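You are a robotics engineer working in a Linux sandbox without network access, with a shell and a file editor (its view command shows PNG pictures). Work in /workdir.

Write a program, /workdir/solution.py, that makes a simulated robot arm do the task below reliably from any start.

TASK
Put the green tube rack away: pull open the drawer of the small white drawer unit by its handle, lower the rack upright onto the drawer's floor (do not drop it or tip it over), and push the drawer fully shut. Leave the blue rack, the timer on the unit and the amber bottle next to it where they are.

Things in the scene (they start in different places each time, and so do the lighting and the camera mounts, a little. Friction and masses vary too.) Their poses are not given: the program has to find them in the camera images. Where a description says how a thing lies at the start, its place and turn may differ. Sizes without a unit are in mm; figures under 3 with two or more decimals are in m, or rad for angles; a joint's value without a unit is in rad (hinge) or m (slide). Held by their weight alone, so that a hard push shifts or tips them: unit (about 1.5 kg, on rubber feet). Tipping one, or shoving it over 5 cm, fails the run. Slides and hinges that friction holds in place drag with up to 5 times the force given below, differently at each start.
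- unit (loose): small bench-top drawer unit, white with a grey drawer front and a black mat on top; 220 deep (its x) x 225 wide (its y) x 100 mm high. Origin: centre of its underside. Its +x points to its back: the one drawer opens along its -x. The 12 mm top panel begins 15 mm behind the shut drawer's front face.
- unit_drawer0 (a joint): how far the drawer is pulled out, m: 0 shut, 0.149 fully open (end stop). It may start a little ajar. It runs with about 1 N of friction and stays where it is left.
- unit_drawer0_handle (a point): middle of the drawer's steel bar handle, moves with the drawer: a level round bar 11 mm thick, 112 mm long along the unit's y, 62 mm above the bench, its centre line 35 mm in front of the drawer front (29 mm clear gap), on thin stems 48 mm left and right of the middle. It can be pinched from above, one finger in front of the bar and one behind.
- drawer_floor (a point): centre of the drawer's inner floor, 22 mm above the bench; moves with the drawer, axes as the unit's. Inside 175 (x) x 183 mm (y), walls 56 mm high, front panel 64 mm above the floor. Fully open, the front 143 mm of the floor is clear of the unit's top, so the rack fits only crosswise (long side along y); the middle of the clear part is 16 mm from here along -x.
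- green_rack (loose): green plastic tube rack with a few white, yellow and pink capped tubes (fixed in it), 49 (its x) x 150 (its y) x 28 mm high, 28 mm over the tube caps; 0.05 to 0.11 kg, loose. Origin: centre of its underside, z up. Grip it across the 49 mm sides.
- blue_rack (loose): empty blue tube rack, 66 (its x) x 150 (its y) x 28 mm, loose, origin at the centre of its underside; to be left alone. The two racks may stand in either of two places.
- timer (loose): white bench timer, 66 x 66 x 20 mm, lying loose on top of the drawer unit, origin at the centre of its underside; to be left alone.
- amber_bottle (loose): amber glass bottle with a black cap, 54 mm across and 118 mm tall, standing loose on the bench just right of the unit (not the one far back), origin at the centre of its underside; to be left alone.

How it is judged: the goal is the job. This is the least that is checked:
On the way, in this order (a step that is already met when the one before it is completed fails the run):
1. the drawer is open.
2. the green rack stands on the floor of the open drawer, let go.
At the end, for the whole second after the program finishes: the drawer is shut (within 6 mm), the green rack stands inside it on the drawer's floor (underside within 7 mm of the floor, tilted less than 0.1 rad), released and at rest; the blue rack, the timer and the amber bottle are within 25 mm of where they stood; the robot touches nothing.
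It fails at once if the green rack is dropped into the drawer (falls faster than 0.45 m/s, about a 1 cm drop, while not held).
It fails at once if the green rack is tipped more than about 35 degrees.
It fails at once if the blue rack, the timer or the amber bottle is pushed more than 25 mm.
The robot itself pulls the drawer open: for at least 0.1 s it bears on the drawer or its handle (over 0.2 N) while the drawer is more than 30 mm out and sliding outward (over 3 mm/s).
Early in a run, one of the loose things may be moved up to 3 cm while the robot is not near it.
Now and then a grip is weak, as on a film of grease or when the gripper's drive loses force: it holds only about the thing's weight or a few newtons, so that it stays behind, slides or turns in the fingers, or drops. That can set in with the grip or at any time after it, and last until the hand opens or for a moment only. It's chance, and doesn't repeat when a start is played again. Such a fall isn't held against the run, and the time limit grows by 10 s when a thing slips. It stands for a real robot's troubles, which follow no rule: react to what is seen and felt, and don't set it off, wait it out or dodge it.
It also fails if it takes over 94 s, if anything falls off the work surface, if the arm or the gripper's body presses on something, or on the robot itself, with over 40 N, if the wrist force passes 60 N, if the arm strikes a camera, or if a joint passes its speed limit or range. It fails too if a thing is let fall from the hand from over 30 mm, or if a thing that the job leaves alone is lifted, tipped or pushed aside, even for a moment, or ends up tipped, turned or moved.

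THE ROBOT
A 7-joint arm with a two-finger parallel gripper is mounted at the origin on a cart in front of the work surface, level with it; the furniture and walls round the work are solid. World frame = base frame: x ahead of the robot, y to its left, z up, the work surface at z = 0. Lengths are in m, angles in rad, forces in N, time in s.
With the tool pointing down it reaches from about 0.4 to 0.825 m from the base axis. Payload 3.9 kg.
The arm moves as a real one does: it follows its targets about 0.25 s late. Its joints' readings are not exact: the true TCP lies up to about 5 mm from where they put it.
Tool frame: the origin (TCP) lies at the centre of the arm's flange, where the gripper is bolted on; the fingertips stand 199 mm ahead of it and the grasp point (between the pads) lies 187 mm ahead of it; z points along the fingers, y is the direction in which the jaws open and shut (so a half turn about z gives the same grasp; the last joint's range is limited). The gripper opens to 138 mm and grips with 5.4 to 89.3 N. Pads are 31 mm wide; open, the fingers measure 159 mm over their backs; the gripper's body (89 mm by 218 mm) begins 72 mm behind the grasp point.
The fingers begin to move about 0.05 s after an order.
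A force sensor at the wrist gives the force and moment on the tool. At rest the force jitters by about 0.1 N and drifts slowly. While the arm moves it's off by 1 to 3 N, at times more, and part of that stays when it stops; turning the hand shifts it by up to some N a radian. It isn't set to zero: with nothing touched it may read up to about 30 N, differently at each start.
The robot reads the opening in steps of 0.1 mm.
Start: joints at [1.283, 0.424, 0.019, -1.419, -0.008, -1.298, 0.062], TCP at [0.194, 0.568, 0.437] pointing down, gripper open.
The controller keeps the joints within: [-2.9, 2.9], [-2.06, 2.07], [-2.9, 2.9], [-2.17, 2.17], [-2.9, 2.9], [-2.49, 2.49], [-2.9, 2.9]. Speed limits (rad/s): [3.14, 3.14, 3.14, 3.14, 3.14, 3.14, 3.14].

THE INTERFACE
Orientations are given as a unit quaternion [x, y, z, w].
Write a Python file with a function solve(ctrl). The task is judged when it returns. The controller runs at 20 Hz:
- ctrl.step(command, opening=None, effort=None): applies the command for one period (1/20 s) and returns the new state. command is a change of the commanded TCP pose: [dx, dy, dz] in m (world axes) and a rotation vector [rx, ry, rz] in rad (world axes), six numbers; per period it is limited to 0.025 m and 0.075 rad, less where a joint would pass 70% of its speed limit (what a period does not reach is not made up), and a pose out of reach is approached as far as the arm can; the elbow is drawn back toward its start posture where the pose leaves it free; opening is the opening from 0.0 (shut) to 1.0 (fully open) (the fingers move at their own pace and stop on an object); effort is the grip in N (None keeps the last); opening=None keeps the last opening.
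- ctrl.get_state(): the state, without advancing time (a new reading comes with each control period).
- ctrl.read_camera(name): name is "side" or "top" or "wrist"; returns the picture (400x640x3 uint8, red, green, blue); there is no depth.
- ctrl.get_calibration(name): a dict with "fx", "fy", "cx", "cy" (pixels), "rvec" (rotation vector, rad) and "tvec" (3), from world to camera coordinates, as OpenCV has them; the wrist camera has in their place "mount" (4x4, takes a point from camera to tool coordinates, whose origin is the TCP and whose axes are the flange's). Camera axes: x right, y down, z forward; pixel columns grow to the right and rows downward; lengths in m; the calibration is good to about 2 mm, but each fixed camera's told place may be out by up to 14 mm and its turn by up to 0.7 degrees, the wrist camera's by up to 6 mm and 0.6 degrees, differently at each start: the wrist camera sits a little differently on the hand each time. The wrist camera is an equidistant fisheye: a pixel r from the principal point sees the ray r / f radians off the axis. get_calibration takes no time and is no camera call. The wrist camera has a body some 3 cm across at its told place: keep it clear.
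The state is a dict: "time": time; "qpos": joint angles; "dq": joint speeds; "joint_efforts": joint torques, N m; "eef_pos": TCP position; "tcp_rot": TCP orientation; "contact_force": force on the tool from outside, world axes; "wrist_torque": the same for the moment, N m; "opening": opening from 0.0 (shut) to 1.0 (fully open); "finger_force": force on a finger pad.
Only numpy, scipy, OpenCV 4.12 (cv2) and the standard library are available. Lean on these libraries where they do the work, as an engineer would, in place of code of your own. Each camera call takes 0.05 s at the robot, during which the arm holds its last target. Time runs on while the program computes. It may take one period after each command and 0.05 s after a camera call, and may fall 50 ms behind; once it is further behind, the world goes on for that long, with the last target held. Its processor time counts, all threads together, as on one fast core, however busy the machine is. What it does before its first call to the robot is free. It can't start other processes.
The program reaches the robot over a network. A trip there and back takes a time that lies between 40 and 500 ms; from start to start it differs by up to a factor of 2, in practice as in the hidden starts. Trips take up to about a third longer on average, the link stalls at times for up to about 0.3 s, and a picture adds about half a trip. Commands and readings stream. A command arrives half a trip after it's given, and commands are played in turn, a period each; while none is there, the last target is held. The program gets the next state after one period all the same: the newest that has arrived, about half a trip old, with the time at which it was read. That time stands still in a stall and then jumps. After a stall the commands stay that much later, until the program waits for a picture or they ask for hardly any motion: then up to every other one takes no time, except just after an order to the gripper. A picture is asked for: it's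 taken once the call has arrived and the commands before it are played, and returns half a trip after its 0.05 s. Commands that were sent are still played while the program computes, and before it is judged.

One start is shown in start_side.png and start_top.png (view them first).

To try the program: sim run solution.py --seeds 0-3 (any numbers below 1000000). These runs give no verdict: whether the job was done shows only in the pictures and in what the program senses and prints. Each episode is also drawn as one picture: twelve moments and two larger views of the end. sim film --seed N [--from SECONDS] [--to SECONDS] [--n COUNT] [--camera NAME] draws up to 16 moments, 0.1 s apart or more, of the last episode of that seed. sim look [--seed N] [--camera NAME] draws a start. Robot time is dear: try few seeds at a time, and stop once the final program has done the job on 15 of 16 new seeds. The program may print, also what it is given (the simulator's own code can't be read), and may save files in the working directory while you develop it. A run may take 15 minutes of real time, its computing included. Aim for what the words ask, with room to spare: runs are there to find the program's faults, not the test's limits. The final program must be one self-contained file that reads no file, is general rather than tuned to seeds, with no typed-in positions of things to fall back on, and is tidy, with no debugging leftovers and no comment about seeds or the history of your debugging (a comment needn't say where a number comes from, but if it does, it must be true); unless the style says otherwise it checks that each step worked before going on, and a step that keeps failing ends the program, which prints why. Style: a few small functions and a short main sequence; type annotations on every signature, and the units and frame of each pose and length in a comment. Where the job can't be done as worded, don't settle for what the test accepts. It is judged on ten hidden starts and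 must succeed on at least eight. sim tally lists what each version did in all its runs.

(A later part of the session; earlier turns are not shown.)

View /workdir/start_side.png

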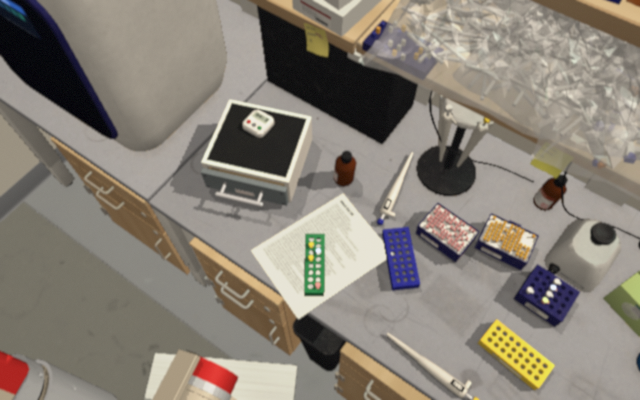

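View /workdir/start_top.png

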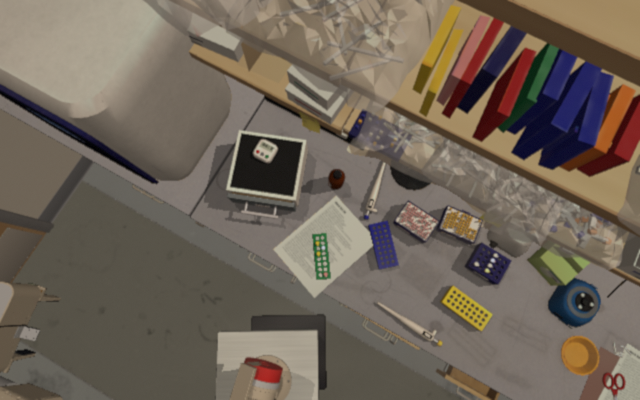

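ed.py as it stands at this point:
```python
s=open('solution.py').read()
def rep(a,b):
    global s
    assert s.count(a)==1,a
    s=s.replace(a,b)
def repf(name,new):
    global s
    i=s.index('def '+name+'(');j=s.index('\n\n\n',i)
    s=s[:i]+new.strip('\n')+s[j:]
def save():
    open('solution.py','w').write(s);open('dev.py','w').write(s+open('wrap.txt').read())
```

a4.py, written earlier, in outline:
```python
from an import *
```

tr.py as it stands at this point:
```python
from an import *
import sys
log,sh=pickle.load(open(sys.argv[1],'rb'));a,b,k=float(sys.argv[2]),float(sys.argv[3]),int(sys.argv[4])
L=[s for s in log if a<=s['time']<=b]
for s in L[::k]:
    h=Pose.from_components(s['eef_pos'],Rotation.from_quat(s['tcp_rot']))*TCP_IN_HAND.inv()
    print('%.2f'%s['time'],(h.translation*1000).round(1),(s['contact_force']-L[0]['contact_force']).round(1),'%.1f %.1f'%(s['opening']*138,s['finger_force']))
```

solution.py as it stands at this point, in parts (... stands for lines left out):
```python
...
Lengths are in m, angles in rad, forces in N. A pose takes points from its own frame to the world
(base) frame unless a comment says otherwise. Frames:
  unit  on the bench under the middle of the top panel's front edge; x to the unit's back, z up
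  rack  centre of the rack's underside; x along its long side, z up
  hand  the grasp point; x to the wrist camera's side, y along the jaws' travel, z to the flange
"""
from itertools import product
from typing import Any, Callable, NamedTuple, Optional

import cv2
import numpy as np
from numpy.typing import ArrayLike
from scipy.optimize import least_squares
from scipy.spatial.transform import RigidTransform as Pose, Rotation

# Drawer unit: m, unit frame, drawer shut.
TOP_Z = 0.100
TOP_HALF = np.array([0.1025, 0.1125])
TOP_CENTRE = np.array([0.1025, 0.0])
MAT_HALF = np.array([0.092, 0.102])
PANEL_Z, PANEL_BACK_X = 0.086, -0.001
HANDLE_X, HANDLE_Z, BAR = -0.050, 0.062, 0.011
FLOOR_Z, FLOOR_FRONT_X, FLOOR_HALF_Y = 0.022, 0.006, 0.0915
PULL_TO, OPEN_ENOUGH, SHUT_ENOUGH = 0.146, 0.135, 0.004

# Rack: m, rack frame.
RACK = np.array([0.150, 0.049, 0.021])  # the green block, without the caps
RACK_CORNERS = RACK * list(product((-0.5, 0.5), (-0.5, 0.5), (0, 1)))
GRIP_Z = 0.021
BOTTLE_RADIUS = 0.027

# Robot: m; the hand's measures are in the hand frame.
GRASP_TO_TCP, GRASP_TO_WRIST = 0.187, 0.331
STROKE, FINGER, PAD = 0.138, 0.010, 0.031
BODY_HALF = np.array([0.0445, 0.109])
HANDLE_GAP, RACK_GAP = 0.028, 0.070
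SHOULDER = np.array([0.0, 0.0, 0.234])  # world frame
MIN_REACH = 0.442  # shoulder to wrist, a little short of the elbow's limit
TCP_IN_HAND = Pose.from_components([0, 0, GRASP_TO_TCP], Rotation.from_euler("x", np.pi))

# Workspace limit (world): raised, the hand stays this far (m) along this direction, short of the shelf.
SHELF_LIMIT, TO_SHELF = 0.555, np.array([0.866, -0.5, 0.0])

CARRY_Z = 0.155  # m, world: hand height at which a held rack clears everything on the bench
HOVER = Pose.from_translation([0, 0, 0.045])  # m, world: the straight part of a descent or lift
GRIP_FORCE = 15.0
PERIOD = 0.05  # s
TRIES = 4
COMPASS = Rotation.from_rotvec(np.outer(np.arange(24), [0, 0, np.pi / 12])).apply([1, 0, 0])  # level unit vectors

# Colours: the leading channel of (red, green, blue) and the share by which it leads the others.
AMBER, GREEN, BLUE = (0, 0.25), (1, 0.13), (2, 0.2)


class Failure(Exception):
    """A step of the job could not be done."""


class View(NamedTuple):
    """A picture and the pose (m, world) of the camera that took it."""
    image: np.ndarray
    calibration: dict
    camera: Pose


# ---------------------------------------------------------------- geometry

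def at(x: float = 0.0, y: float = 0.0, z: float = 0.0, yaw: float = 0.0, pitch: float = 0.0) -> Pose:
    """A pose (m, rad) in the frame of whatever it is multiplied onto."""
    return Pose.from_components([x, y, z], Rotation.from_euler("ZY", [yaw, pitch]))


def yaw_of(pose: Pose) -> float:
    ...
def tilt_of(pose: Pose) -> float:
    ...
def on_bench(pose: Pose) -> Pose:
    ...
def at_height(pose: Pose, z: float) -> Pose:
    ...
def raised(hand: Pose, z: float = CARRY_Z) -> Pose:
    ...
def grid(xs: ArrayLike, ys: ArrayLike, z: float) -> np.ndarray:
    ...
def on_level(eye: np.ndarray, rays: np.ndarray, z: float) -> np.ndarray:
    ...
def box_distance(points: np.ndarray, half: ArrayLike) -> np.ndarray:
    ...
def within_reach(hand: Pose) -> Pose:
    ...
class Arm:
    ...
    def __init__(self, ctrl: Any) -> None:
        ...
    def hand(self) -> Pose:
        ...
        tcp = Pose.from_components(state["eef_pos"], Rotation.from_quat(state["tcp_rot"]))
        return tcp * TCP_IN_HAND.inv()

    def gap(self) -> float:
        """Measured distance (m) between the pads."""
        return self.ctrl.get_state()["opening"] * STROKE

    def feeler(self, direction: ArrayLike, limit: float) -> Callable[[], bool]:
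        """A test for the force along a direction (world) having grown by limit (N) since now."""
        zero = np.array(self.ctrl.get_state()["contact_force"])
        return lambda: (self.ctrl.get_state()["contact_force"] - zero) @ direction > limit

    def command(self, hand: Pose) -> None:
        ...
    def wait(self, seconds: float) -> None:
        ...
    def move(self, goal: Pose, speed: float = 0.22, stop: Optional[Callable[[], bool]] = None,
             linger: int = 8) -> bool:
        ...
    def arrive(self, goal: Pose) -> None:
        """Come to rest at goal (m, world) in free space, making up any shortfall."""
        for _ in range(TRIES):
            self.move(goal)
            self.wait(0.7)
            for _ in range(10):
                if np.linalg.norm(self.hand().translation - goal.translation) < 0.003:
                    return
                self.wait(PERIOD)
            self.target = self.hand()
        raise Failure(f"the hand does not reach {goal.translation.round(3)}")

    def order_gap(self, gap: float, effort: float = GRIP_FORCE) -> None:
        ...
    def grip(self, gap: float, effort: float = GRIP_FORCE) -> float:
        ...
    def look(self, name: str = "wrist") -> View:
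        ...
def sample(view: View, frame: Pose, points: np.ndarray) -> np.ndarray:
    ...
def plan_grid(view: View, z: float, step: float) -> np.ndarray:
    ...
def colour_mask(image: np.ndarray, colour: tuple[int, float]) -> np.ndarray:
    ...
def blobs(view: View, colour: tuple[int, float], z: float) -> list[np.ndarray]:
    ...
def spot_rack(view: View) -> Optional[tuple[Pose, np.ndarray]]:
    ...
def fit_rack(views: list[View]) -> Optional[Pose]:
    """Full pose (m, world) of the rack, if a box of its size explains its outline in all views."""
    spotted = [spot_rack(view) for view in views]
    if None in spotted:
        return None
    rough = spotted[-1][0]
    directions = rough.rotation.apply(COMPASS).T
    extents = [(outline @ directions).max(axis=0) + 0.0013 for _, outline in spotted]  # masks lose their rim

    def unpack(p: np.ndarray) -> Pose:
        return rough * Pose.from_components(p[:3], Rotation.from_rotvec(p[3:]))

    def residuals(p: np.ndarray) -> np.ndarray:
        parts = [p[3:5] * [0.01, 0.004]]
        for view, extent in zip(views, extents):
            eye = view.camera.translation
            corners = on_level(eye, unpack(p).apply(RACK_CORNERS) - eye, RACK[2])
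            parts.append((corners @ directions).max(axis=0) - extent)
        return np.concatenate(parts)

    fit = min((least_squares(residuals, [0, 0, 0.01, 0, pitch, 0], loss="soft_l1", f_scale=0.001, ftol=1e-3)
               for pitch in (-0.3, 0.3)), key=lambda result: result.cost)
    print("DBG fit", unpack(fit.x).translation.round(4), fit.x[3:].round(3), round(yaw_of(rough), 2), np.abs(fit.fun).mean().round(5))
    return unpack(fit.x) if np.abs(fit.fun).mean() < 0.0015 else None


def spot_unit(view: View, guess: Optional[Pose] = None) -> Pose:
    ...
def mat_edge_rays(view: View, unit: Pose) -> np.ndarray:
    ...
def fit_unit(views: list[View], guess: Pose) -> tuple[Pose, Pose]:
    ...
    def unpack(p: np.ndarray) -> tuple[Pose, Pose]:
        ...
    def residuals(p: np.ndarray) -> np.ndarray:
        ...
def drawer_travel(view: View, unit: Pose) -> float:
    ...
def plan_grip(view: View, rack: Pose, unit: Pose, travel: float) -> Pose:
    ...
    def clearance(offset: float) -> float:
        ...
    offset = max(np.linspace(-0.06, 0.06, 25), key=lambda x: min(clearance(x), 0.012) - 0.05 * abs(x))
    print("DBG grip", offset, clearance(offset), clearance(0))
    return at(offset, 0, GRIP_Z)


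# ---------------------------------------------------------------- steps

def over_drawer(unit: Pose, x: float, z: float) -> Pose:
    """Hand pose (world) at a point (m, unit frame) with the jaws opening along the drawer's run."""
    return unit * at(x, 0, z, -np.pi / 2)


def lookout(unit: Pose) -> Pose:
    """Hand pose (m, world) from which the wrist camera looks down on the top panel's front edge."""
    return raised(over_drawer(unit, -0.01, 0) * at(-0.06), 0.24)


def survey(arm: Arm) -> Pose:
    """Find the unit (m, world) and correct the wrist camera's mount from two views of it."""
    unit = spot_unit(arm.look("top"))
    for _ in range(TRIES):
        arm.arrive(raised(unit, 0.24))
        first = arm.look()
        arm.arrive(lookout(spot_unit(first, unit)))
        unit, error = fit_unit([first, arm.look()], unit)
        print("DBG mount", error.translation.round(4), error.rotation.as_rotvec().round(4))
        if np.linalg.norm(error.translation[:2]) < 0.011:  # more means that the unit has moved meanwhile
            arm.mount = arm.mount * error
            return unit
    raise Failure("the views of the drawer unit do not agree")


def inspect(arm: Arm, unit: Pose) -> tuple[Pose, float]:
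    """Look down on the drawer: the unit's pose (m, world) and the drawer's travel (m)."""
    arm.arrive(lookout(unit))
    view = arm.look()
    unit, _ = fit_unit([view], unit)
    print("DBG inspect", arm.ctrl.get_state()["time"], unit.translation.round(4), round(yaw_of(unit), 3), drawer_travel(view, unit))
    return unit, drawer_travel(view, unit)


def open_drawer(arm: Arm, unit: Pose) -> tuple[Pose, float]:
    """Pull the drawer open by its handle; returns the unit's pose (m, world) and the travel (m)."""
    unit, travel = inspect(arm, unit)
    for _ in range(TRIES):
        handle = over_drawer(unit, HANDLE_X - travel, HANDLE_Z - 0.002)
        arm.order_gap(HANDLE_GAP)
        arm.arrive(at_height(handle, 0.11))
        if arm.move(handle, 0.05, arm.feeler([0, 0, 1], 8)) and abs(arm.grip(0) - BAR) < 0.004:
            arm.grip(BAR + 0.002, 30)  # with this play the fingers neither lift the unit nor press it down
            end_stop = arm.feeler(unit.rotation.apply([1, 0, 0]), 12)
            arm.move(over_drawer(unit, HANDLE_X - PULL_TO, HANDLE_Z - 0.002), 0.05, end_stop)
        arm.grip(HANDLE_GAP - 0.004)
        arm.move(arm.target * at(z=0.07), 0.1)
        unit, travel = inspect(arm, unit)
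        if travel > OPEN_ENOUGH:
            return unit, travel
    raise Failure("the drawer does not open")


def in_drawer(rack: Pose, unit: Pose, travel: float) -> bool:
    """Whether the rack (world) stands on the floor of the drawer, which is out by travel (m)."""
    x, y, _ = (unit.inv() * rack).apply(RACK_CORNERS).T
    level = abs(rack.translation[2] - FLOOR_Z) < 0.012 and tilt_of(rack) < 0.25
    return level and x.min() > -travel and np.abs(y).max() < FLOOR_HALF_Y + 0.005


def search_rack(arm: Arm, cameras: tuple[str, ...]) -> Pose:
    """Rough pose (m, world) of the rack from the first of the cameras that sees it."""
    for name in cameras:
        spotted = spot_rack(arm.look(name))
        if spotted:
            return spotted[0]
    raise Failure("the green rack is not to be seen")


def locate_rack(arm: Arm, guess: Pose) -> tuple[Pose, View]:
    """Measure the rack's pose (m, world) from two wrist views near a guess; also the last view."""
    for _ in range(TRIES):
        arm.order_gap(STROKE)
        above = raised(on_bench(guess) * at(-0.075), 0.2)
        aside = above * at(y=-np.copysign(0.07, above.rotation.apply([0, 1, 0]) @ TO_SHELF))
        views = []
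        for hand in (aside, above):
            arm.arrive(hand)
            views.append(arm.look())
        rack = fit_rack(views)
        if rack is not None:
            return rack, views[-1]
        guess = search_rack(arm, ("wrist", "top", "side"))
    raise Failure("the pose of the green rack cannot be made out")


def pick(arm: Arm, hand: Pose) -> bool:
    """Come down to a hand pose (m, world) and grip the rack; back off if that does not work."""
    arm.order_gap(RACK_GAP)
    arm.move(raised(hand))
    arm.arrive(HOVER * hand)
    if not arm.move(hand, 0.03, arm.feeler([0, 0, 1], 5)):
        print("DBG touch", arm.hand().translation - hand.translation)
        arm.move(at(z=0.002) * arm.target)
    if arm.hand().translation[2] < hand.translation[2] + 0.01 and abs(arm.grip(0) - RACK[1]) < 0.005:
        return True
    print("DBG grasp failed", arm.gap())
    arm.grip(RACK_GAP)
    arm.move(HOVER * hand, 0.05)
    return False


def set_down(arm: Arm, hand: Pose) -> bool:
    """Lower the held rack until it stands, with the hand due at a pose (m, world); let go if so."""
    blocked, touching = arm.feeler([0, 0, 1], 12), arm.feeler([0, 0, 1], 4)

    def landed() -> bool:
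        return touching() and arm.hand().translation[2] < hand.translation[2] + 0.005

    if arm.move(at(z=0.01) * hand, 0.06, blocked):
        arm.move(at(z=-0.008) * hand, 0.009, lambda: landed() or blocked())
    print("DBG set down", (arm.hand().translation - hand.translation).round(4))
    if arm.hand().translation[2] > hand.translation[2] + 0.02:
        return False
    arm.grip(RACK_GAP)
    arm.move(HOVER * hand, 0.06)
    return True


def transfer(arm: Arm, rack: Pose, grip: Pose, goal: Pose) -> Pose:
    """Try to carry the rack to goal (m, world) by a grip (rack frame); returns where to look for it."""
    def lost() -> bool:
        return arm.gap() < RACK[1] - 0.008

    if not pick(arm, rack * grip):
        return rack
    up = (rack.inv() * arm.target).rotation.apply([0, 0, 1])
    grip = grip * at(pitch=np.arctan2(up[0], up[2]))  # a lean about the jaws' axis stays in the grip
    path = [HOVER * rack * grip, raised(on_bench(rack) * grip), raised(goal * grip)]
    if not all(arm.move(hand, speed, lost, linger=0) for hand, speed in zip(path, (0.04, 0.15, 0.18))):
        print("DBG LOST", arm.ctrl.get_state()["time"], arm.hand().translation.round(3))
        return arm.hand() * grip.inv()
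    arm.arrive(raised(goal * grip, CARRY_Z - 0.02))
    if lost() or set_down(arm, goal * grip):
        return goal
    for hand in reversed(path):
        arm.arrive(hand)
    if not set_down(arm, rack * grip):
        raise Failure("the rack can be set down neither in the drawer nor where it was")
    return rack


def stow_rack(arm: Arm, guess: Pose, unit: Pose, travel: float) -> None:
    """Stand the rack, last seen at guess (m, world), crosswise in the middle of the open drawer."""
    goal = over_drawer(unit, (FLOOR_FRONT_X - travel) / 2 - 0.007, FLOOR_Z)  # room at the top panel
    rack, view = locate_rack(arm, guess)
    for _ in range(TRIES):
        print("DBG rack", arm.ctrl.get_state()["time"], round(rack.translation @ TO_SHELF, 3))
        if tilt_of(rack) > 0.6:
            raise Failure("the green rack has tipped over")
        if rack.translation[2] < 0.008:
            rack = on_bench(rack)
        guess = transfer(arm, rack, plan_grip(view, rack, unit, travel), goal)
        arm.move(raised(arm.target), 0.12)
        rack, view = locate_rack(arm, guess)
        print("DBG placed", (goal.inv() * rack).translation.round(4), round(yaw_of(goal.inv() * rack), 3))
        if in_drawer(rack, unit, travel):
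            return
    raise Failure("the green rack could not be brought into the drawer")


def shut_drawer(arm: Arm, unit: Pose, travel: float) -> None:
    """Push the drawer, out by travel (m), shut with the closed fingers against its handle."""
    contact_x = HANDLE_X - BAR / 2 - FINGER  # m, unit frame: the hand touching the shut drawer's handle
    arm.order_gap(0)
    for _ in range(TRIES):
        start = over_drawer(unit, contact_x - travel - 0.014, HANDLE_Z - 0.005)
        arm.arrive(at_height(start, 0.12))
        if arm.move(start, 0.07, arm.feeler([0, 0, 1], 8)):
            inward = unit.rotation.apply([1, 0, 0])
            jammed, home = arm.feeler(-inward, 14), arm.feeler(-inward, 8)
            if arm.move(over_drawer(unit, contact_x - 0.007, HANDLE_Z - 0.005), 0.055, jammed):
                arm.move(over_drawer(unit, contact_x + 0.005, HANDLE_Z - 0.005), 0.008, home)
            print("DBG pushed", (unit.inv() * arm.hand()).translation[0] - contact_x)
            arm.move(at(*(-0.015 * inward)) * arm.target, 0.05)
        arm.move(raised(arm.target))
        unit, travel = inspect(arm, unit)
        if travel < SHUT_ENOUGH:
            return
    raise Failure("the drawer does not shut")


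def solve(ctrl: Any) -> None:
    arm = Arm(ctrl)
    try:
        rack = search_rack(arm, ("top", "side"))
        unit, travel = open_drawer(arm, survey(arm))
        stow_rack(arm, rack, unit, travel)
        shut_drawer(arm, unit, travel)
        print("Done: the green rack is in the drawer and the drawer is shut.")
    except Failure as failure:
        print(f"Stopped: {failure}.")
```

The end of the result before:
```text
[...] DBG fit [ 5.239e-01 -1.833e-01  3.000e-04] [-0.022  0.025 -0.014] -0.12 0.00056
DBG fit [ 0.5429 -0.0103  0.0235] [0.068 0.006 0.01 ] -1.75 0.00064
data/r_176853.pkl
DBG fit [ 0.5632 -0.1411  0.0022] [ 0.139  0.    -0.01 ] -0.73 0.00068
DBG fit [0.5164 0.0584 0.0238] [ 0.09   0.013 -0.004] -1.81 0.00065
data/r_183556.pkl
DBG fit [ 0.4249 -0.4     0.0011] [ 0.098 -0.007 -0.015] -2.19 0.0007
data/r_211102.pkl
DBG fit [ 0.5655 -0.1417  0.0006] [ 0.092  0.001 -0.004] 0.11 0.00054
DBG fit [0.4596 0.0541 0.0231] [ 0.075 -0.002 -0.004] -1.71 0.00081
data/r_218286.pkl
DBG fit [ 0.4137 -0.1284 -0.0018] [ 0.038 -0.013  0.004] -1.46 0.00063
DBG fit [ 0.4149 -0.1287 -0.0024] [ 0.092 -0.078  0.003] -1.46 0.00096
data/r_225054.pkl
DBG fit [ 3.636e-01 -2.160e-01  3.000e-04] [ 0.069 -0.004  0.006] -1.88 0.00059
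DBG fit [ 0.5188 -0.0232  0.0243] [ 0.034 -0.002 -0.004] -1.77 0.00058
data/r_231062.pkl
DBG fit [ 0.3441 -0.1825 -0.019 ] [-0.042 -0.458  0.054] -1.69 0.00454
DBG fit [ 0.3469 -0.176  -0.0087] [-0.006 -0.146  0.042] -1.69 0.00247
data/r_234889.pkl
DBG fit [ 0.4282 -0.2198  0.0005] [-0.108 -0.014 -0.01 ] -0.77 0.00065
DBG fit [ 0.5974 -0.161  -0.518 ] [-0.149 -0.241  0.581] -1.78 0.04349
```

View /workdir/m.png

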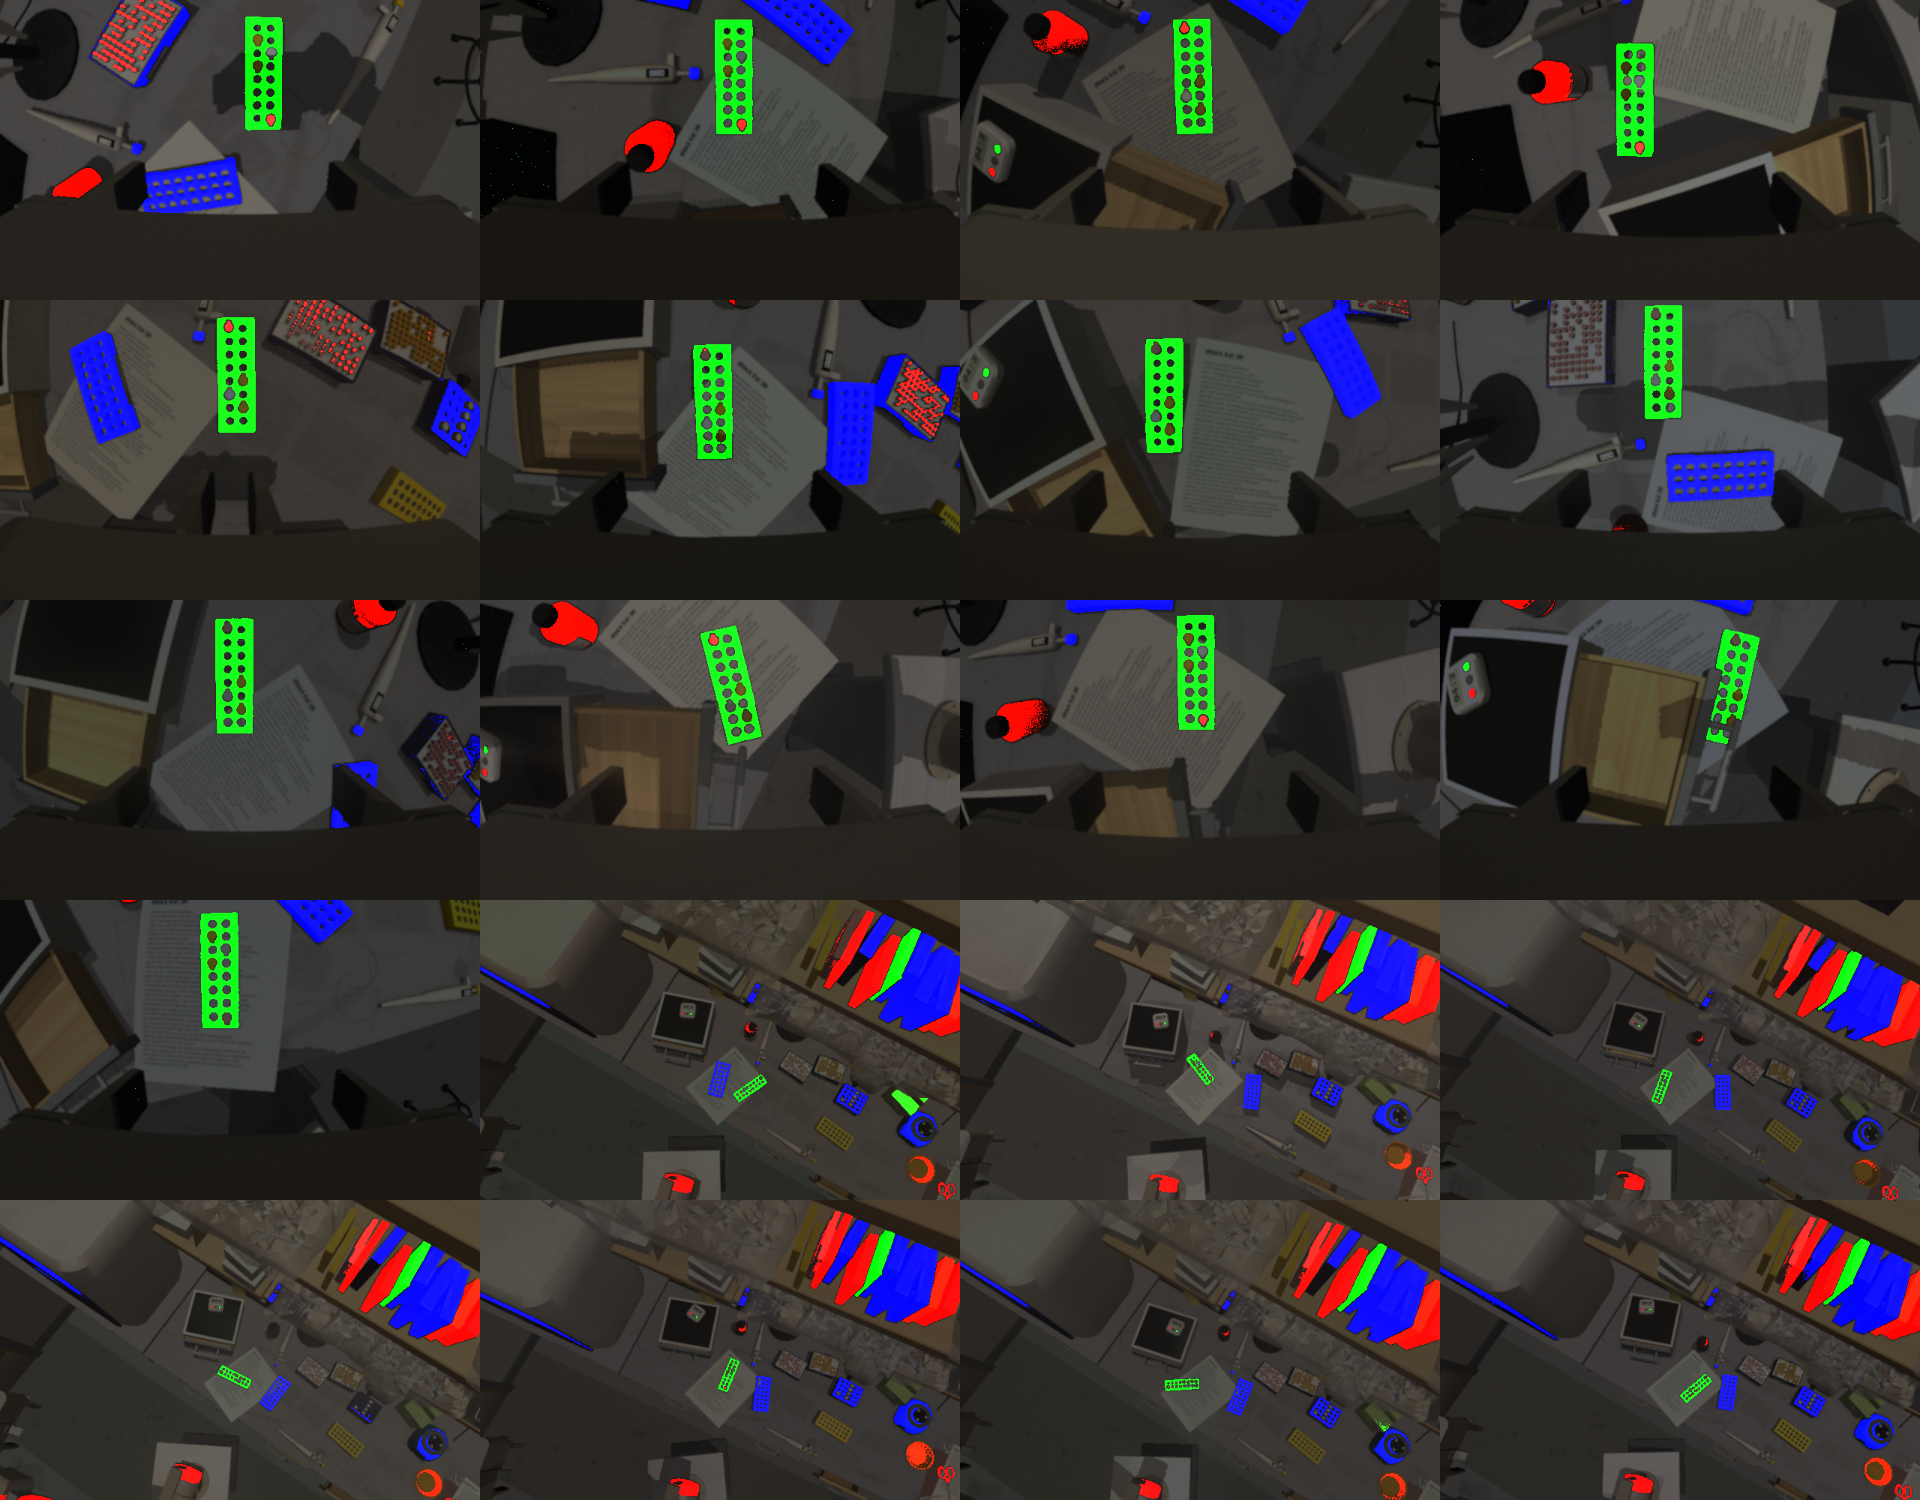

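```bash
cd /workdir; python3 - <<'E'
from ed import *
import ed
rep('(0, 0.25), (1, 0.13)','(0, 0.22), (1, 0.13)')
rep('+ 0.0013 for','+ 0.0009 for')
rep('SHELF_LIMIT, TO_SHELF = 0.555, np.array([0.866, -0.5, 0.0])','''TO_SHELF = np.array([0.866, -0.5, 0.0])
SHELF_LIMIT = 0.555  # farthest for the raised hand
PARKING_STRIP = (0.41, 0.50)  # where the rack may be stood aside''')
rep('# Workspace limit (world): raised, the hand stays this far (m) along this direction, short of the shelf.','# Workspace limits: m from the base along TO_SHELF (world), the direction from the bench\'s edge to its back.')
repf('plan_grip','''
def has_shifted(before: View, after: View) -> bool:
    """Whether the rack lies differently in the hand in two wrist views."""
    old, new = (colour_mask(view.image, GREEN) > 0 for view in (before, after))
    print("DBG iou", (old & new).sum() / (old | new).sum())
    return (old & new).sum() < 0.75 * (old | new).sum()


# ---------------------------------------------------------------- planning

def find_obstacles(views: list[View], unit: Pose, travel: float) -> Obstacles:
    """What stands round the rack, with the unit at a pose (world) and its drawer out by travel (m)."""
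    along = np.r_[np.linspace(0, 2 * TOP_HALF[0], 22), -travel - 0.007]  # top panel and drawer front
    tall = [unit.apply(grid(along, np.linspace(-1, 1, 23) * TOP_HALF[1], 0).reshape(-1, 3))]
    low = []
    for view in views:
        low += [outline[::4] for outline in blobs(view, BLUE, RACK[2])]
        for outline in blobs(view, AMBER, BOTTLE_MIDDLE_Z):
            (x, y), size, _ = cv2.minAreaRect(np.float32(outline[:, :2]))
            if min(size) < 2.6 * BOTTLE_RADIUS and unit.inv().apply([x, y, 0])[1] < -TOP_HALF[1]:
                tall.append(BOTTLE_RADIUS * COMPASS + [x, y, 0])
    return Obstacles(np.vstack(tall), np.vstack(tall + low))


def room(pose: Pose, half: ArrayLike, points: np.ndarray) -> float:
    """Clearance (m), in plan, between a rectangle centred at a pose and points (both world)."""
    return float(box_distance(pose.inv().apply(points), half).min())


def hand_room(hand: Pose, obstacles: Obstacles) -> float:
    """Clearance (m) of the open hand, down at the bench at a pose (world)."""
    body = room(hand, BODY_HALF - BODY_ROUNDING, obstacles.tall) - BODY_ROUNDING
    return min(body, room(hand, FINGERS_HALF, obstacles.every))


def drawer_room(rack: Pose, unit: Pose) -> float:
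    """Clearance (m) of the rack (world), with fingers round it, from the path of drawer and handle."""
    swept = grid(np.linspace(HANDLE_X - PULL_TO, 0, 21), np.linspace(-1, 1, 23) * PANEL_HALF_Y, 0)
    return min(room(rack, half, unit.apply(swept.reshape(-1, 3))) for half in (RACK[:2] / 2, FINGERS_HALF))


def plan_grip(rack: Pose, obstacles: Obstacles) -> Pose:
    """The hand pose (m, rack frame) nearest the rack's middle that keeps clear of the obstacles."""
    offset = max(np.linspace(-0.055, 0.055, 23),
                 key=lambda x: min(hand_room(rack * at(x), obstacles), 0.01) - 0.1 * abs(x))
    print("DBG grip", round(offset, 3), round(hand_room(rack * at(offset), obstacles), 3), round(hand_room(rack, obstacles), 3))
    return at(offset, 0, GRIP_Z)


def plan_parking(rack: Pose, unit: Pose, obstacles: Obstacles) -> Pose:
    """The nearest pose (m, world) for the rack that is out of the drawer's way and free all round."""
    steps = np.linspace(-0.16, 0.16, 17)
    moves = sorted(product(steps, steps, np.linspace(-1.5, 1.5, 11)),
                   key=lambda move: np.hypot(*move[:2]) + 0.05 * abs(move[2]))
    for x, y, yaw in np.array(moves) + [*rack.translation[:2], yaw_of(rack)]:
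        in_strip = PARKING_STRIP[0] < TO_SHELF[:2] @ [x, y] < PARKING_STRIP[1]
        if in_strip and np.hypot(x, y) > 0.425 and abs(yaw - np.arctan2(y, x)) < 2.4:
            spot = at(x, y, 0, yaw)
            if (drawer_room(spot, unit) > 0.028 and hand_room(spot, obstacles) > 0.015
                    and room(spot, RACK[:2] / 2, obstacles.every) > 0.02):
                return spot
    raise Failure("the green rack is in the drawer's way and there is no room to stand it aside")
''')
rep('''# ---------------------------------------------------------------- geometry''','''class Obstacles(NamedTuple):
    """Points (m, world) of the things that reach up to the gripper's body, and of every thing."""
    tall: np.ndarray
    every: np.ndarray


# ---------------------------------------------------------------- geometry''')
rep('BOTTLE_RADIUS = 0.027','\nBOTTLE_RADIUS, BOTTLE_MIDDLE_Z = 0.027, 0.055  # m')
rep('PANEL_Z, PANEL_BACK_X = 0.086, -0.001','PANEL_Z, PANEL_BACK_X, PANEL_HALF_Y = 0.086, -0.001, 0.110')
rep('0.146, 0.135, 0.004','0.146, 0.130, 0.004')
rep('BODY_HALF = np.array([0.0445, 0.109])','BODY_HALF, BODY_ROUNDING = np.array([0.0445, 0.109]), 0.03')
rep('0.028, 0.070\n','0.028, 0.070\nFINGERS_HALF = np.array([PAD / 2, RACK_GAP / 2 + FINGER])\n')
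rep('''            self.move(goal)
            self.wait(0.7)
''','''            if not self.move(goal, stop=self.feeler([0, 0, 1], 15), linger=12):
                raise Failure("the hand has run into something")
''')
i=ed.s.index('def over_drawer(')
rep(ed.s[i:],'''def over_drawer(unit: Pose, x: float, z: float) -> Pose:
    """Hand pose (world) at a point (m, unit frame) with the jaws opening along the drawer's run."""
    return unit * at(x, 0, z, -np.pi / 2)


def at_handle(unit: Pose, x: float, depth: float = 0.0) -> Pose:
    """Hand pose (world) level with the handle at x (m, unit frame), then depth (m) further down.

    Fingers that sink along the bar as they move the drawer press the unit onto the bench by their
    friction. Fingers that rise lighten it, and a stiff drawer then drags it along.
    """
    return within_reach(over_drawer(unit, x, HANDLE_Z)) * at(z=-depth)


def go_to_lookout(arm: Arm, unit: Pose) -> bool:
    """Bring the wrist camera over the front edge of the unit (m, world); False if it is there already."""
    lookout = raised(over_drawer(unit, -0.01, 0) * at(-0.06), 0.24)
    if np.linalg.norm(arm.target.translation - lookout.translation) < 0.012:
        return False
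    arm.arrive(lookout)
    return True


def survey(arm: Arm) -> Pose:
    """Find the unit (m, world) and correct the wrist camera's mount from two views of it."""
    unit = spot_unit(arm.look("top"))
    for _ in range(TRIES):
        arm.arrive(raised(unit, 0.22))
        first = arm.look()
        go_to_lookout(arm, spot_unit(first, unit))
        unit, error = fit_unit([first, arm.look()], unit)
        print("DBG mount", error.translation.round(4), error.rotation.as_rotvec().round(4))
        if np.linalg.norm(error.translation[:2]) < 0.01:  # more means that the unit has moved meanwhile
            arm.mount = arm.mount * error
            return unit
    raise Failure("the views of the drawer unit do not agree")


def inspect(arm: Arm, unit: Pose) -> tuple[Pose, float]:
    """Look down on the drawer: the unit's pose (m, world) and the drawer's travel (m)."""
    go_to_lookout(arm, unit)
    for _ in range(TRIES):
        view = arm.look()
        unit, _ = fit_unit([view], unit)
        print("DBG inspect", arm.ctrl.get_state()["time"], unit.translation.round(4), round(yaw_of(unit), 3), round(drawer_travel(view, unit), 4))
        if not go_to_lookout(arm, unit):
            return unit, drawer_travel(view, unit)
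    raise Failure("the drawer unit is not seen in the same place twice")


def search_rack(views: Iterable[View]) -> Pose:
    """Rough pose (m, world) of the rack from the first of the views that shows it."""
    for view in views:
        if spotted := spot_rack(view):
            return spotted[0]
    raise Failure("the green rack is not to be seen")


def locate_rack(arm: Arm, guess: Pose) -> tuple[Pose, list[View]]:
    """Measure the rack's pose (m, world) from two wrist views near a guess; also returns the views."""
    arm.order_gap(STROKE)
    for _ in range(TRIES):
        above = raised(on_bench(guess) * at(-0.07), 0.2)
        aside = above * at(y=-np.copysign(0.06, above.rotation.apply([0, 1, 0]) @ TO_SHELF))
        views = []
        for hand in (aside, above):
            arm.arrive(hand)
            views.append(arm.look())
        rack = fit_rack(views) or fit_rack(views[1:])  # the drawer may hide some of it from the side
        if rack is not None:
            if tilt_of(rack) > 0.6:
                raise Failure("the green rack has tipped over")
            return on_bench(rack) if rack.translation[2] < 0.009 else rack, views
        guess = search_rack(map(arm.look, ("wrist", "top", "side")))
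    raise Failure("the pose of the green rack cannot be made out")


def pick(arm: Arm, hand: Pose) -> bool:
    """Come down to a hand pose (m, world), grip the rack and lift it a little; False if it is not held."""
    arm.order_gap(RACK_GAP)
    arm.move(raised(hand))
    arm.arrive(HOVER * hand)
    if not arm.move(hand, 0.03, arm.feeler([0, 0, 1], 5)):
        print("DBG touch", arm.hand().translation - hand.translation)
        arm.move(at(z=0.002) * arm.target)
    if arm.hand().translation[2] < hand.translation[2] + 0.01 and abs(arm.grip(0) - RACK[1]) < 0.005:
        before = arm.look()
        if arm.move(HOVER * hand, 0.04, arm.is_empty):
            if not has_shifted(before, arm.look()):
                return True
            set_down(arm, hand)
            return False
    print("DBG PICK FAILED", arm.gap())
    arm.grip(RACK_GAP)
    arm.move(HOVER * hand, 0.05)
    return False


def set_down(arm: Arm, hand: Pose) -> bool:
    """Lower the held rack until it stands, with the hand due at a pose (m, world); let go if so."""
    blocked, touching = arm.feeler([0, 0, 1], 12), arm.feeler([0, 0, 1], 4)

    def landed() -> bool:
        return touching() and arm.hand().translation[2] < hand.translation[2] + 0.005

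    if arm.move(at(z=0.008) * hand, 0.06, blocked, linger=4):
        arm.move(at(z=-0.007) * hand, 0.009, lambda: landed() or blocked())
    print("DBG set down", (arm.hand().translation - hand.translation).round(4))
    if arm.hand().translation[2] > hand.translation[2] + 0.02:
        return False
    arm.grip(RACK_GAP)
    arm.move(HOVER * hand, 0.06)
    return True


def transfer(arm: Arm, rack: Pose, goal: Pose, obstacles: Obstacles, height: float) -> Pose:
    """Try to carry the rack to goal at a hand height (m, world); returns where to look for it."""
    grip = plan_grip(rack, obstacles)
    if not pick(arm, rack * grip):
        return rack
    up = (rack.inv() * within_reach(rack * grip)).rotation.apply([0, 0, 1])
    grip = grip * at(pitch=np.arctan2(up[0], up[2]))  # a lean about the jaws' axis stays in the grip
    path = [raised(on_bench(rack) * grip, height), raised(goal * grip, height)]
    if not all(arm.move(hand, 0.18, arm.is_empty, linger=0) for hand in path):
        print("DBG LOST", arm.ctrl.get_state()["time"], arm.hand().translation.round(3))
        return arm.hand() * grip.inv()
    arm.arrive(path[-1])
    if arm.is_empty() or set_down(arm, goal * grip):
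        return goal
    for hand in (*path[::-1], HOVER * rack * grip):
        arm.arrive(hand)
    if not set_down(arm, rack * grip):
        raise Failure("the rack can be set down neither at its goal nor where it was")
    return rack


def clear_the_way(arm: Arm, unit: Pose) -> Pose:
    """Stand the rack aside if the drawer would run into it; returns its rough pose (m, world)."""
    for _ in range(TRIES):
        go_to_lookout(arm, unit)
        top = arm.look("top")
        top = top._replace(camera=at(*(unit.translation - spot_unit(top, unit).translation)) * top.camera)
        rack = search_rack([top])
        print("DBG way", arm.ctrl.get_state()["time"], rack.translation.round(3), round(drawer_room(rack, unit), 3))
        if drawer_room(rack, unit) > 0.012:
            return rack
        rack, views = locate_rack(arm, rack)
        if drawer_room(rack, unit) > 0.008:
            return rack
        obstacles = find_obstacles([top, *views], unit, 0)
        transfer(arm, rack, plan_parking(rack, unit, obstacles), obstacles, PARKING_Z)
        arm.move(raised(arm.target))
    raise Failure("the green rack could not be moved out of the drawer's way")


def open_drawer(arm: Arm, unit: Pose) -> tuple[Pose, float]:
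    """Pull the drawer open by its handle; returns the unit's pose (m, world) and the travel (m)."""
    unit, travel = inspect(arm, unit)
    for _ in range(TRIES):
        handle = at_handle(unit, HANDLE_X - travel)
        arm.order_gap(HANDLE_GAP)
        arm.arrive(handle * at(z=0.048))
        if arm.move(handle, 0.05, arm.feeler([0, 0, 1], 8)) and abs(arm.grip(0) - BAR) < 0.004:
            arm.order_gap(BAR + 0.002, 30)  # this play lets the fingers slide along the bar
            arm.wait(0.3)
            end_stop = arm.feeler(unit.rotation.apply([1, 0, 0]), 12)
            # The fingers hardly sink over the last stretch, where that would rock the unit forward.
            middle = max(travel, 0.105)
            depth = 0.1 * (middle - travel)
            if arm.move(at_handle(unit, HANDLE_X - middle, depth), 0.055, end_stop, linger=0):
                arm.move(at_handle(unit, HANDLE_X - PULL_TO, depth + 0.002), 0.04, end_stop)
        arm.grip(HANDLE_GAP - 0.006)
        arm.move(arm.target * at(z=0.075), 0.09)
        unit, travel = inspect(arm, unit)
        if travel > OPEN_ENOUGH:
            return unit, travel
    raise Failure("the drawer does not open")


def in_drawer(rack: Pose, unit: Pose, travel: float) -> bool:
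    """Whether the rack (world) stands on the floor of the drawer, which is out by travel (m)."""
    x, y, _ = (unit.inv() * rack).apply(RACK_CORNERS).T
    level = abs(rack.translation[2] - FLOOR_Z) < 0.012 and tilt_of(rack) < 0.25
    return level and x.min() > -travel - 0.005 and np.abs(y).max() < FLOOR_HALF_Y + 0.005


def stow_rack(arm: Arm, guess: Pose, unit: Pose, travel: float) -> None:
    """Stand the rack, last seen at guess (m, world), crosswise in the drawer, out by travel (m)."""
    goal = over_drawer(unit, (FLOOR_FRONT_X - travel) / 2 - 0.007, FLOOR_Z)  # more room at the top panel
    rack, views = locate_rack(arm, guess)
    for _ in range(TRIES):
        guess = transfer(arm, rack, goal, find_obstacles(views, unit, travel), CARRY_Z)
        arm.move(raised(arm.target), 0.12)
        rack, views = locate_rack(arm, guess)
        print("DBG placed", arm.ctrl.get_state()["time"], (goal.inv() * rack).translation.round(4), round(yaw_of(goal.inv() * rack), 3))
        if in_drawer(rack, unit, travel):
            return
    raise Failure("the green rack could not be brought into the drawer")


def shut_drawer(arm: Arm, unit: Pose, travel: float) -> None:
    """Push the drawer, out by travel (m), shut with the closed fingers against its handle."""
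    shut_x = HANDLE_X - BAR / 2 - FINGER  # m, unit frame: the hand touching the shut drawer's handle
    arm.order_gap(0)
    for _ in range(TRIES):
        start = at_handle(unit, shut_x - travel - 0.016)
        arm.arrive(start * at(z=0.06))
        if arm.move(start, 0.07, arm.feeler([0, 0, 1], 8)):
            outward = unit.rotation.apply([-1, 0, 0])
            jammed, home = arm.feeler(outward, 14), arm.feeler(outward, 8)
            if arm.move(at_handle(unit, shut_x - 0.007, 0.09 * travel), 0.055, jammed, linger=0):
                arm.move(at_handle(unit, shut_x + 0.004, 0.09 * travel + 0.002), 0.008, home)
            print("DBG pushed", round((unit.inv() * arm.hand()).translation[0] - shut_x, 4))
            arm.move(at(*(0.015 * outward)) * arm.target, 0.05)
        arm.move(raised(arm.target))
        unit, travel = inspect(arm, unit)
        if travel < SHUT_ENOUGH:
            return
    raise Failure("the drawer does not shut")


def solve(ctrl: Any) -> None:
    arm = Arm(ctrl)
    try:
        unit = survey(arm)
        rack = clear_the_way(arm, unit)
        unit, travel = open_drawer(arm, unit)
        stow_rack(arm, rack, unit, travel)
        shut_drawer(arm, unit, travel)
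        print("Done: the green rack is in the drawer and the drawer is shut.")
    except Failure as failure:
        print(f"Stopped: {failure}.")
''')
rep('''        rack = fit_rack(views) or fit_rack(views[1:])  # the drawer may hide some of it from the side
''','''        rack = fit_rack(views)
        if rack is None:  # the drawer may hide some of it from the side
            rack = fit_rack(views[1:])
''')
rep('Callable, Named','Callable, Iterable, Named')
rep('    def feeler(','''    def is_empty(self) -> bool:
        """Whether the pads are too close together to be holding the rack."""
        return self.gap() < RACK[1] - 0.008

    def feeler(''')
save()
E
python3 - <<'E'
from a4 import *
for i,v in V:
    u=spot_unit(v);r=spot_rack(v)[0];d=drawer_room(r,u)
    if d<.012:
        t=time.process_time()
        try:p=plan_parking(r,u,find_obstacles([v],u,0));print(i,round(d,3),f(r),f(p),round(time.process_time()-t,2))
        except Failure as e:print(i,e)
E
sim run dev.py --seeds 103,105,106,107 > o2.txt; cat o2.txt; python3 tr.py data/r_131354.pkl 14 20 4
```

```text
3 0.001 (array([ 0.4858, -0.1352,  0.    ]), 0.111) (array([ 0.4458, -0.1552,  0.    ]), 0.111) 0.07
20 0.006 (array([ 0.4563, -0.2215,  0.    ]), -1.255) (array([ 0.4363, -0.2415,  0.    ]), -1.555) 0.07
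56 -0.02 (array([ 0.4241, -0.1794,  0.    ]), -1.658) (array([ 0.4241, -0.2594,  0.    ]), -2.858) 0.19
57 -0.004 (array([ 0.4324, -0.0946,  0.    ]), -1.004) (array([ 0.4124, -0.1146,  0.    ]), -0.704) 0.07
58 0.004 (array([ 0.4411, -0.0779,  0.    ]), -0.336) (array([ 0.4411, -0.1179,  0.    ]), -0.336) 0.07
63 0.011 (array([ 0.4597, -0.1447,  0.    ]), -1.019) (array([ 0.4597, -0.1647,  0.    ]), -1.019) 0.06
68 -0.024 (array([ 0.4918, -0.1063,  0.    ]), -1.8) (array([ 0.4518, -0.1863,  0.    ]), -1.8) 0.11
71 -0.023 (array([ 0.4819, -0.1319,  0.    ]), -2.052) (array([ 0.4619, -0.1919,  0.    ]), -0.552) 0.17
73 -0.008 (array([ 0.3791, -0.2084,  0.    ]), -1.269) (array([ 0.3791, -0.2484,  0.    ]), -1.269) 0.06
79 -0.024 (array([ 0.4493, -0.0782,  0.    ]), -1.518) (array([ 0.4293, -0.1582,  0.    ]), -1.518) 0.09
82 0.011 (array([ 0.4668, -0.1582,  0.    ]), -2.166) (array([ 0.4668, -0.1782,  0.    ]), -2.166) 0.06
91 0.006 (array([ 0.4863, -0.1169,  0.    ]), -1.772) (array([ 0.4663, -0.1369,  0.    ]), -1.772) 0.05
95 -0.02 (array([ 0.553, -0.115,  0.   ]), -1.539) (array([ 0.473, -0.155,  0.   ]), -1.539) 0.07
96 0.007 (array([ 0.4781, -0.1031,  0.    ]), 0.023) (array([ 0.4581, -0.1231,  0.    ]), 0.023) 0.07
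218286 -0.024 (array([ 0.4316, -0.1343,  0.    ]), -1.689) (array([ 0.4316, -0.2343,  0.    ]), -1.689) 0.14
231062 the green rack is in the drawer's way and there is no room to stand it aside
seed 103: ran (69.76 s, 2.8 s of it while the program computed)
  peaks (forces smoothed over 0.04 s; joint_speed as a share of its limit): {'wrist_N': 15.01, 'joint_speed': 0.41}
  printed:
    DBG mount [-0.0013 -0.0023  0.0013] [ 0.002  -0.0004  0.    ]
    DBG way 9.675 [ 0.422 -0.396  0.   ] 0.211
    DBG inspect 10.1083 [ 0.5461 -0.0101  0.    ] -0.126 0.0
    DBG inspect 21.7083 [ 0.5307 -0.0091  0.    ] -0.125 0.127
    DBG inspect 23.0917 [ 0.5297 -0.009   0.    ] -0.124 0.1265
    DBG inspect 31.875 [ 0.5297 -0.0088  0.    ] -0.125 0.142
    DBG fit [ 4.253e-01 -3.996e-01 -3.000e-04] [0.095 0.009 0.004] -2.2 0.0007
    DBG grip 0.0 0.105 0.105
    DBG iou 0.9840488381252461
    DBG set down [0.0011 0.0003 0.0005]
    DBG fit [0.4601 0.0026 0.021 ] [0.058 0.    0.002] -1.7 0.0007
    DBG placed 57.0417 [-0.0026  0.0045 -0.001 ] -0.001
    DBG pushed 0.0
    DBG inspect 67.9167 [ 0.5308 -0.0093  0.    ] -0.126 0.0
    Done: the green rack is in the drawer and the drawer is shut.
    data/r_183556.pkl q4min -2.1324125321559335 q7 1.9571346476023581
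seed 105: ran (57.83 s, 2.26 s of it while the program computed)
  peaks (forces smoothed over 0.04 s; joint_speed as a share of its limit): {'wrist_N': 15.6, 'joint_speed': 0.41}
  printed:
    DBG mount [-0.0046  0.001   0.0034] [0.0016 0.0049 0.0012]
    DBG way 9.8333 [ 0.37 -0.29  0.  ] 0.188
    DBG inspect 10.3 [0.6378 0.0217 0.    ] -0.183 0.019
    DBG inspect 21.3667 [0.6364 0.0209 0.    ] -0.179 0.141
    DBG fit [ 0.3773 -0.2935 -0.0007] [-0.004  0.002  0.009] -0.83 0.00066
    DBG grip 0.0 0.019 0.019
    DBG iou 0.9893979057591623
    DBG set down [-0.0015 -0.      0.    ]
    DBG fit [0.5629 0.0331 0.0216] [0.041 0.005 0.006] -1.75 0.00059
    DBG placed 45.6 [ 0.0011 -0.     -0.0004] 0.011
    DBG pushed -0.0019
    DBG inspect 56.175 [0.637  0.0214 0.    ] -0.178 0.0
    Done: the green rack is in the drawer and the drawer is shut.
    data/r_131354.pkl q4min -2.1113982474177675 q7 2.021965843267979
seed 106: stopped at 14.42 s: the program stopped with an error, or used up its computing time (14.42 s, 1.62 s of it while the program computed)
  peaks (forces smoothed over 0.04 s; joint_speed as a share of its limit): {'wrist_N': 1.72, 'joint_speed': 0.42}
  printed:
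    Traceback (most recent call last):
      File "/workdir/dev.py", line 702, in solve
        try:_solve(C())
            ~~~~~~^^^^^
      File "/workdir/dev.py", line 684, in solve
        rack = clear_the_way(arm, unit)
      File "/workdir/dev.py", line 609, in clear_the_way
        transfer(arm, rack, plan_parking(rack, unit, obstacles), obstacles, PARKING_Z)
                                                                            ^^^^^^^^^
    NameError: name 'PARKING_Z' is not defined
    DBG mount [0.0008 0.0001 0.0046] [0.0009 0.0032 0.0007]
    DBG way 10.1917 [ 0.46  -0.129  0.   ] -0.024
    DBG fit [ 0.4624 -0.1329 -0.0018] [ 0.061 -0.03  -0.001] -1.69 0.00071
    data/r_218286.pkl q4min -1.9454529244458503 q7 1.7987840250222529
seed 107: ran (16.21 s, 1.82 s of it while the program computed)
  peaks (forces smoothed over 0.04 s; joint_speed as a share of its limit): {'wrist_N': 5.11, 'joint_speed': 0.44}
  printed:
    DBG mount [-0.001  -0.0003  0.0004] [-0.0037  0.0071  0.0012]
    DBG way 10.3917 [ 0.413 -0.181  0.   ] -0.024
    DBG fit [ 0.4128 -0.1825 -0.0009] [ 0.119  0.001 -0.004] -1.47 0.00054
    Stopped: the green rack is in the drawer's way and there is no room to stand it aside.
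    data/r_231062.pkl q4min -2.0373757359286415 q7 1.6089523897702367
seed 103 drawn, picture: /workdir/pics/film_25_103.png
seed 105 drawn, picture: /workdir/pics/film_25_105.png
seed 106 drawn, picture: /workdir/pics/film_25_106.png
seed 107 drawn, picture: /workdir/pics/film_25_107.png
4 run
14.04 [570.1  34.   61.6] [0. 0. 0.] 10.7 15.0
14.25 [570.1  34.   61.5] [0.  0.2 3.5] 10.7 15.0
14.45 [570.   34.   61.4] [-0.2  0.2  6.6] 10.4 30.0
14.65 [569.2  34.   60.1] [ 0.8 -0.4 -0.9] 12.9 0.4
14.85 [569.1  34.   59.9] [ 1.4 -0.4 -1.5] 13.0 0.8
15.03 [569.  34.  60.] [ 5.5 -0.1 -3.6] 13.0 2.6
15.24 [563.8  34.1  59.9] [ 6.2  0.3 -2.7] 13.0 2.6
15.43 [554.9  35.6  59.8] [ 5.7 -0.7 -0.2] 13.0 2.6
15.64 [541.2  38.2  59.3] [ 5.7 -1.1  2. ] 13.0 2.7
15.84 [525.1  41.2  57.8] [ 4.5 -2.1  2.1] 13.0 2.6
16.04 [509.4  44.   56.3] [ 5.4 -1.5  2.3] 13.0 2.6
16.24 [496.7  46.4  55. ] [ 4.5 -1.   1.6] 13.0 2.6
16.43 [488.3  48.1  53.8] [ 4.1 -1.   1.5] 13.0 2.4
16.63 [483.7  49.1  53.1] [ 4.7 -2.   0.6] 13.0 2.5
16.85 [476.7  50.4  52.7] [ 5.6 -2.7  1.4] 13.0 2.5
17.05 [466.3  52.4  52.1] [ 4.3 -1.9  0.8] 13.0 2.5
17.24 [455.7  54.5  51.6] [ 5.2 -2.2 -0.4] 13.0 2.5
17.44 [447.4  56.1  51.1] [ 4.2 -2.1 -0.3] 13.0 2.4
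17.65 [444.   56.9  51. ] [ 3.3 -2.   0.4] 14.1 1.0
17.84 [441.5  59.3  50.2] [ 0.8 -0.4 -1.2] 21.9 0.5
18.04 [442.   58.7  50.3] [ 0.2 -0.2 -2.1] 22.0 0.0
18.25 [442.6  58.3  50.6] [ 0.1 -0.4 -2. ] 22.0 0.0
18.43 [442.9  57.6  51.3] [-0.2 -0.5 -2.3] 22.0 0.0
18.64 [441.2  56.3  60. ] [ 2.6 -0.8 -4.5] 22.0 1.1
18.85 [441.4  57.   83.2] [ 0.5  0.4 -1.8] 22.0 0.0
19.04 [441.9  57.2 106.2] [ 0.9  0.1 -3. ] 22.0 0.0
19.24 [443.2  57.4 121.1] [-0.4 -0.4 -2.5] 22.0 0.0
19.45 [449.9  58.4 131.4] [-0.3 -1.1 -4. ] 22.0 0.0
19.64 [474.2  61.9 147.5] [-1.5 -0.4 -2.7] 22.0 0.0
19.83 [510.5  67.2 169. ] [-0.3  0.7 -3.6] 22.0 0.0
19.99 [545.4  71.9 189.5] [ 0.6  0.9 -2. ] 22.0 0.0
```

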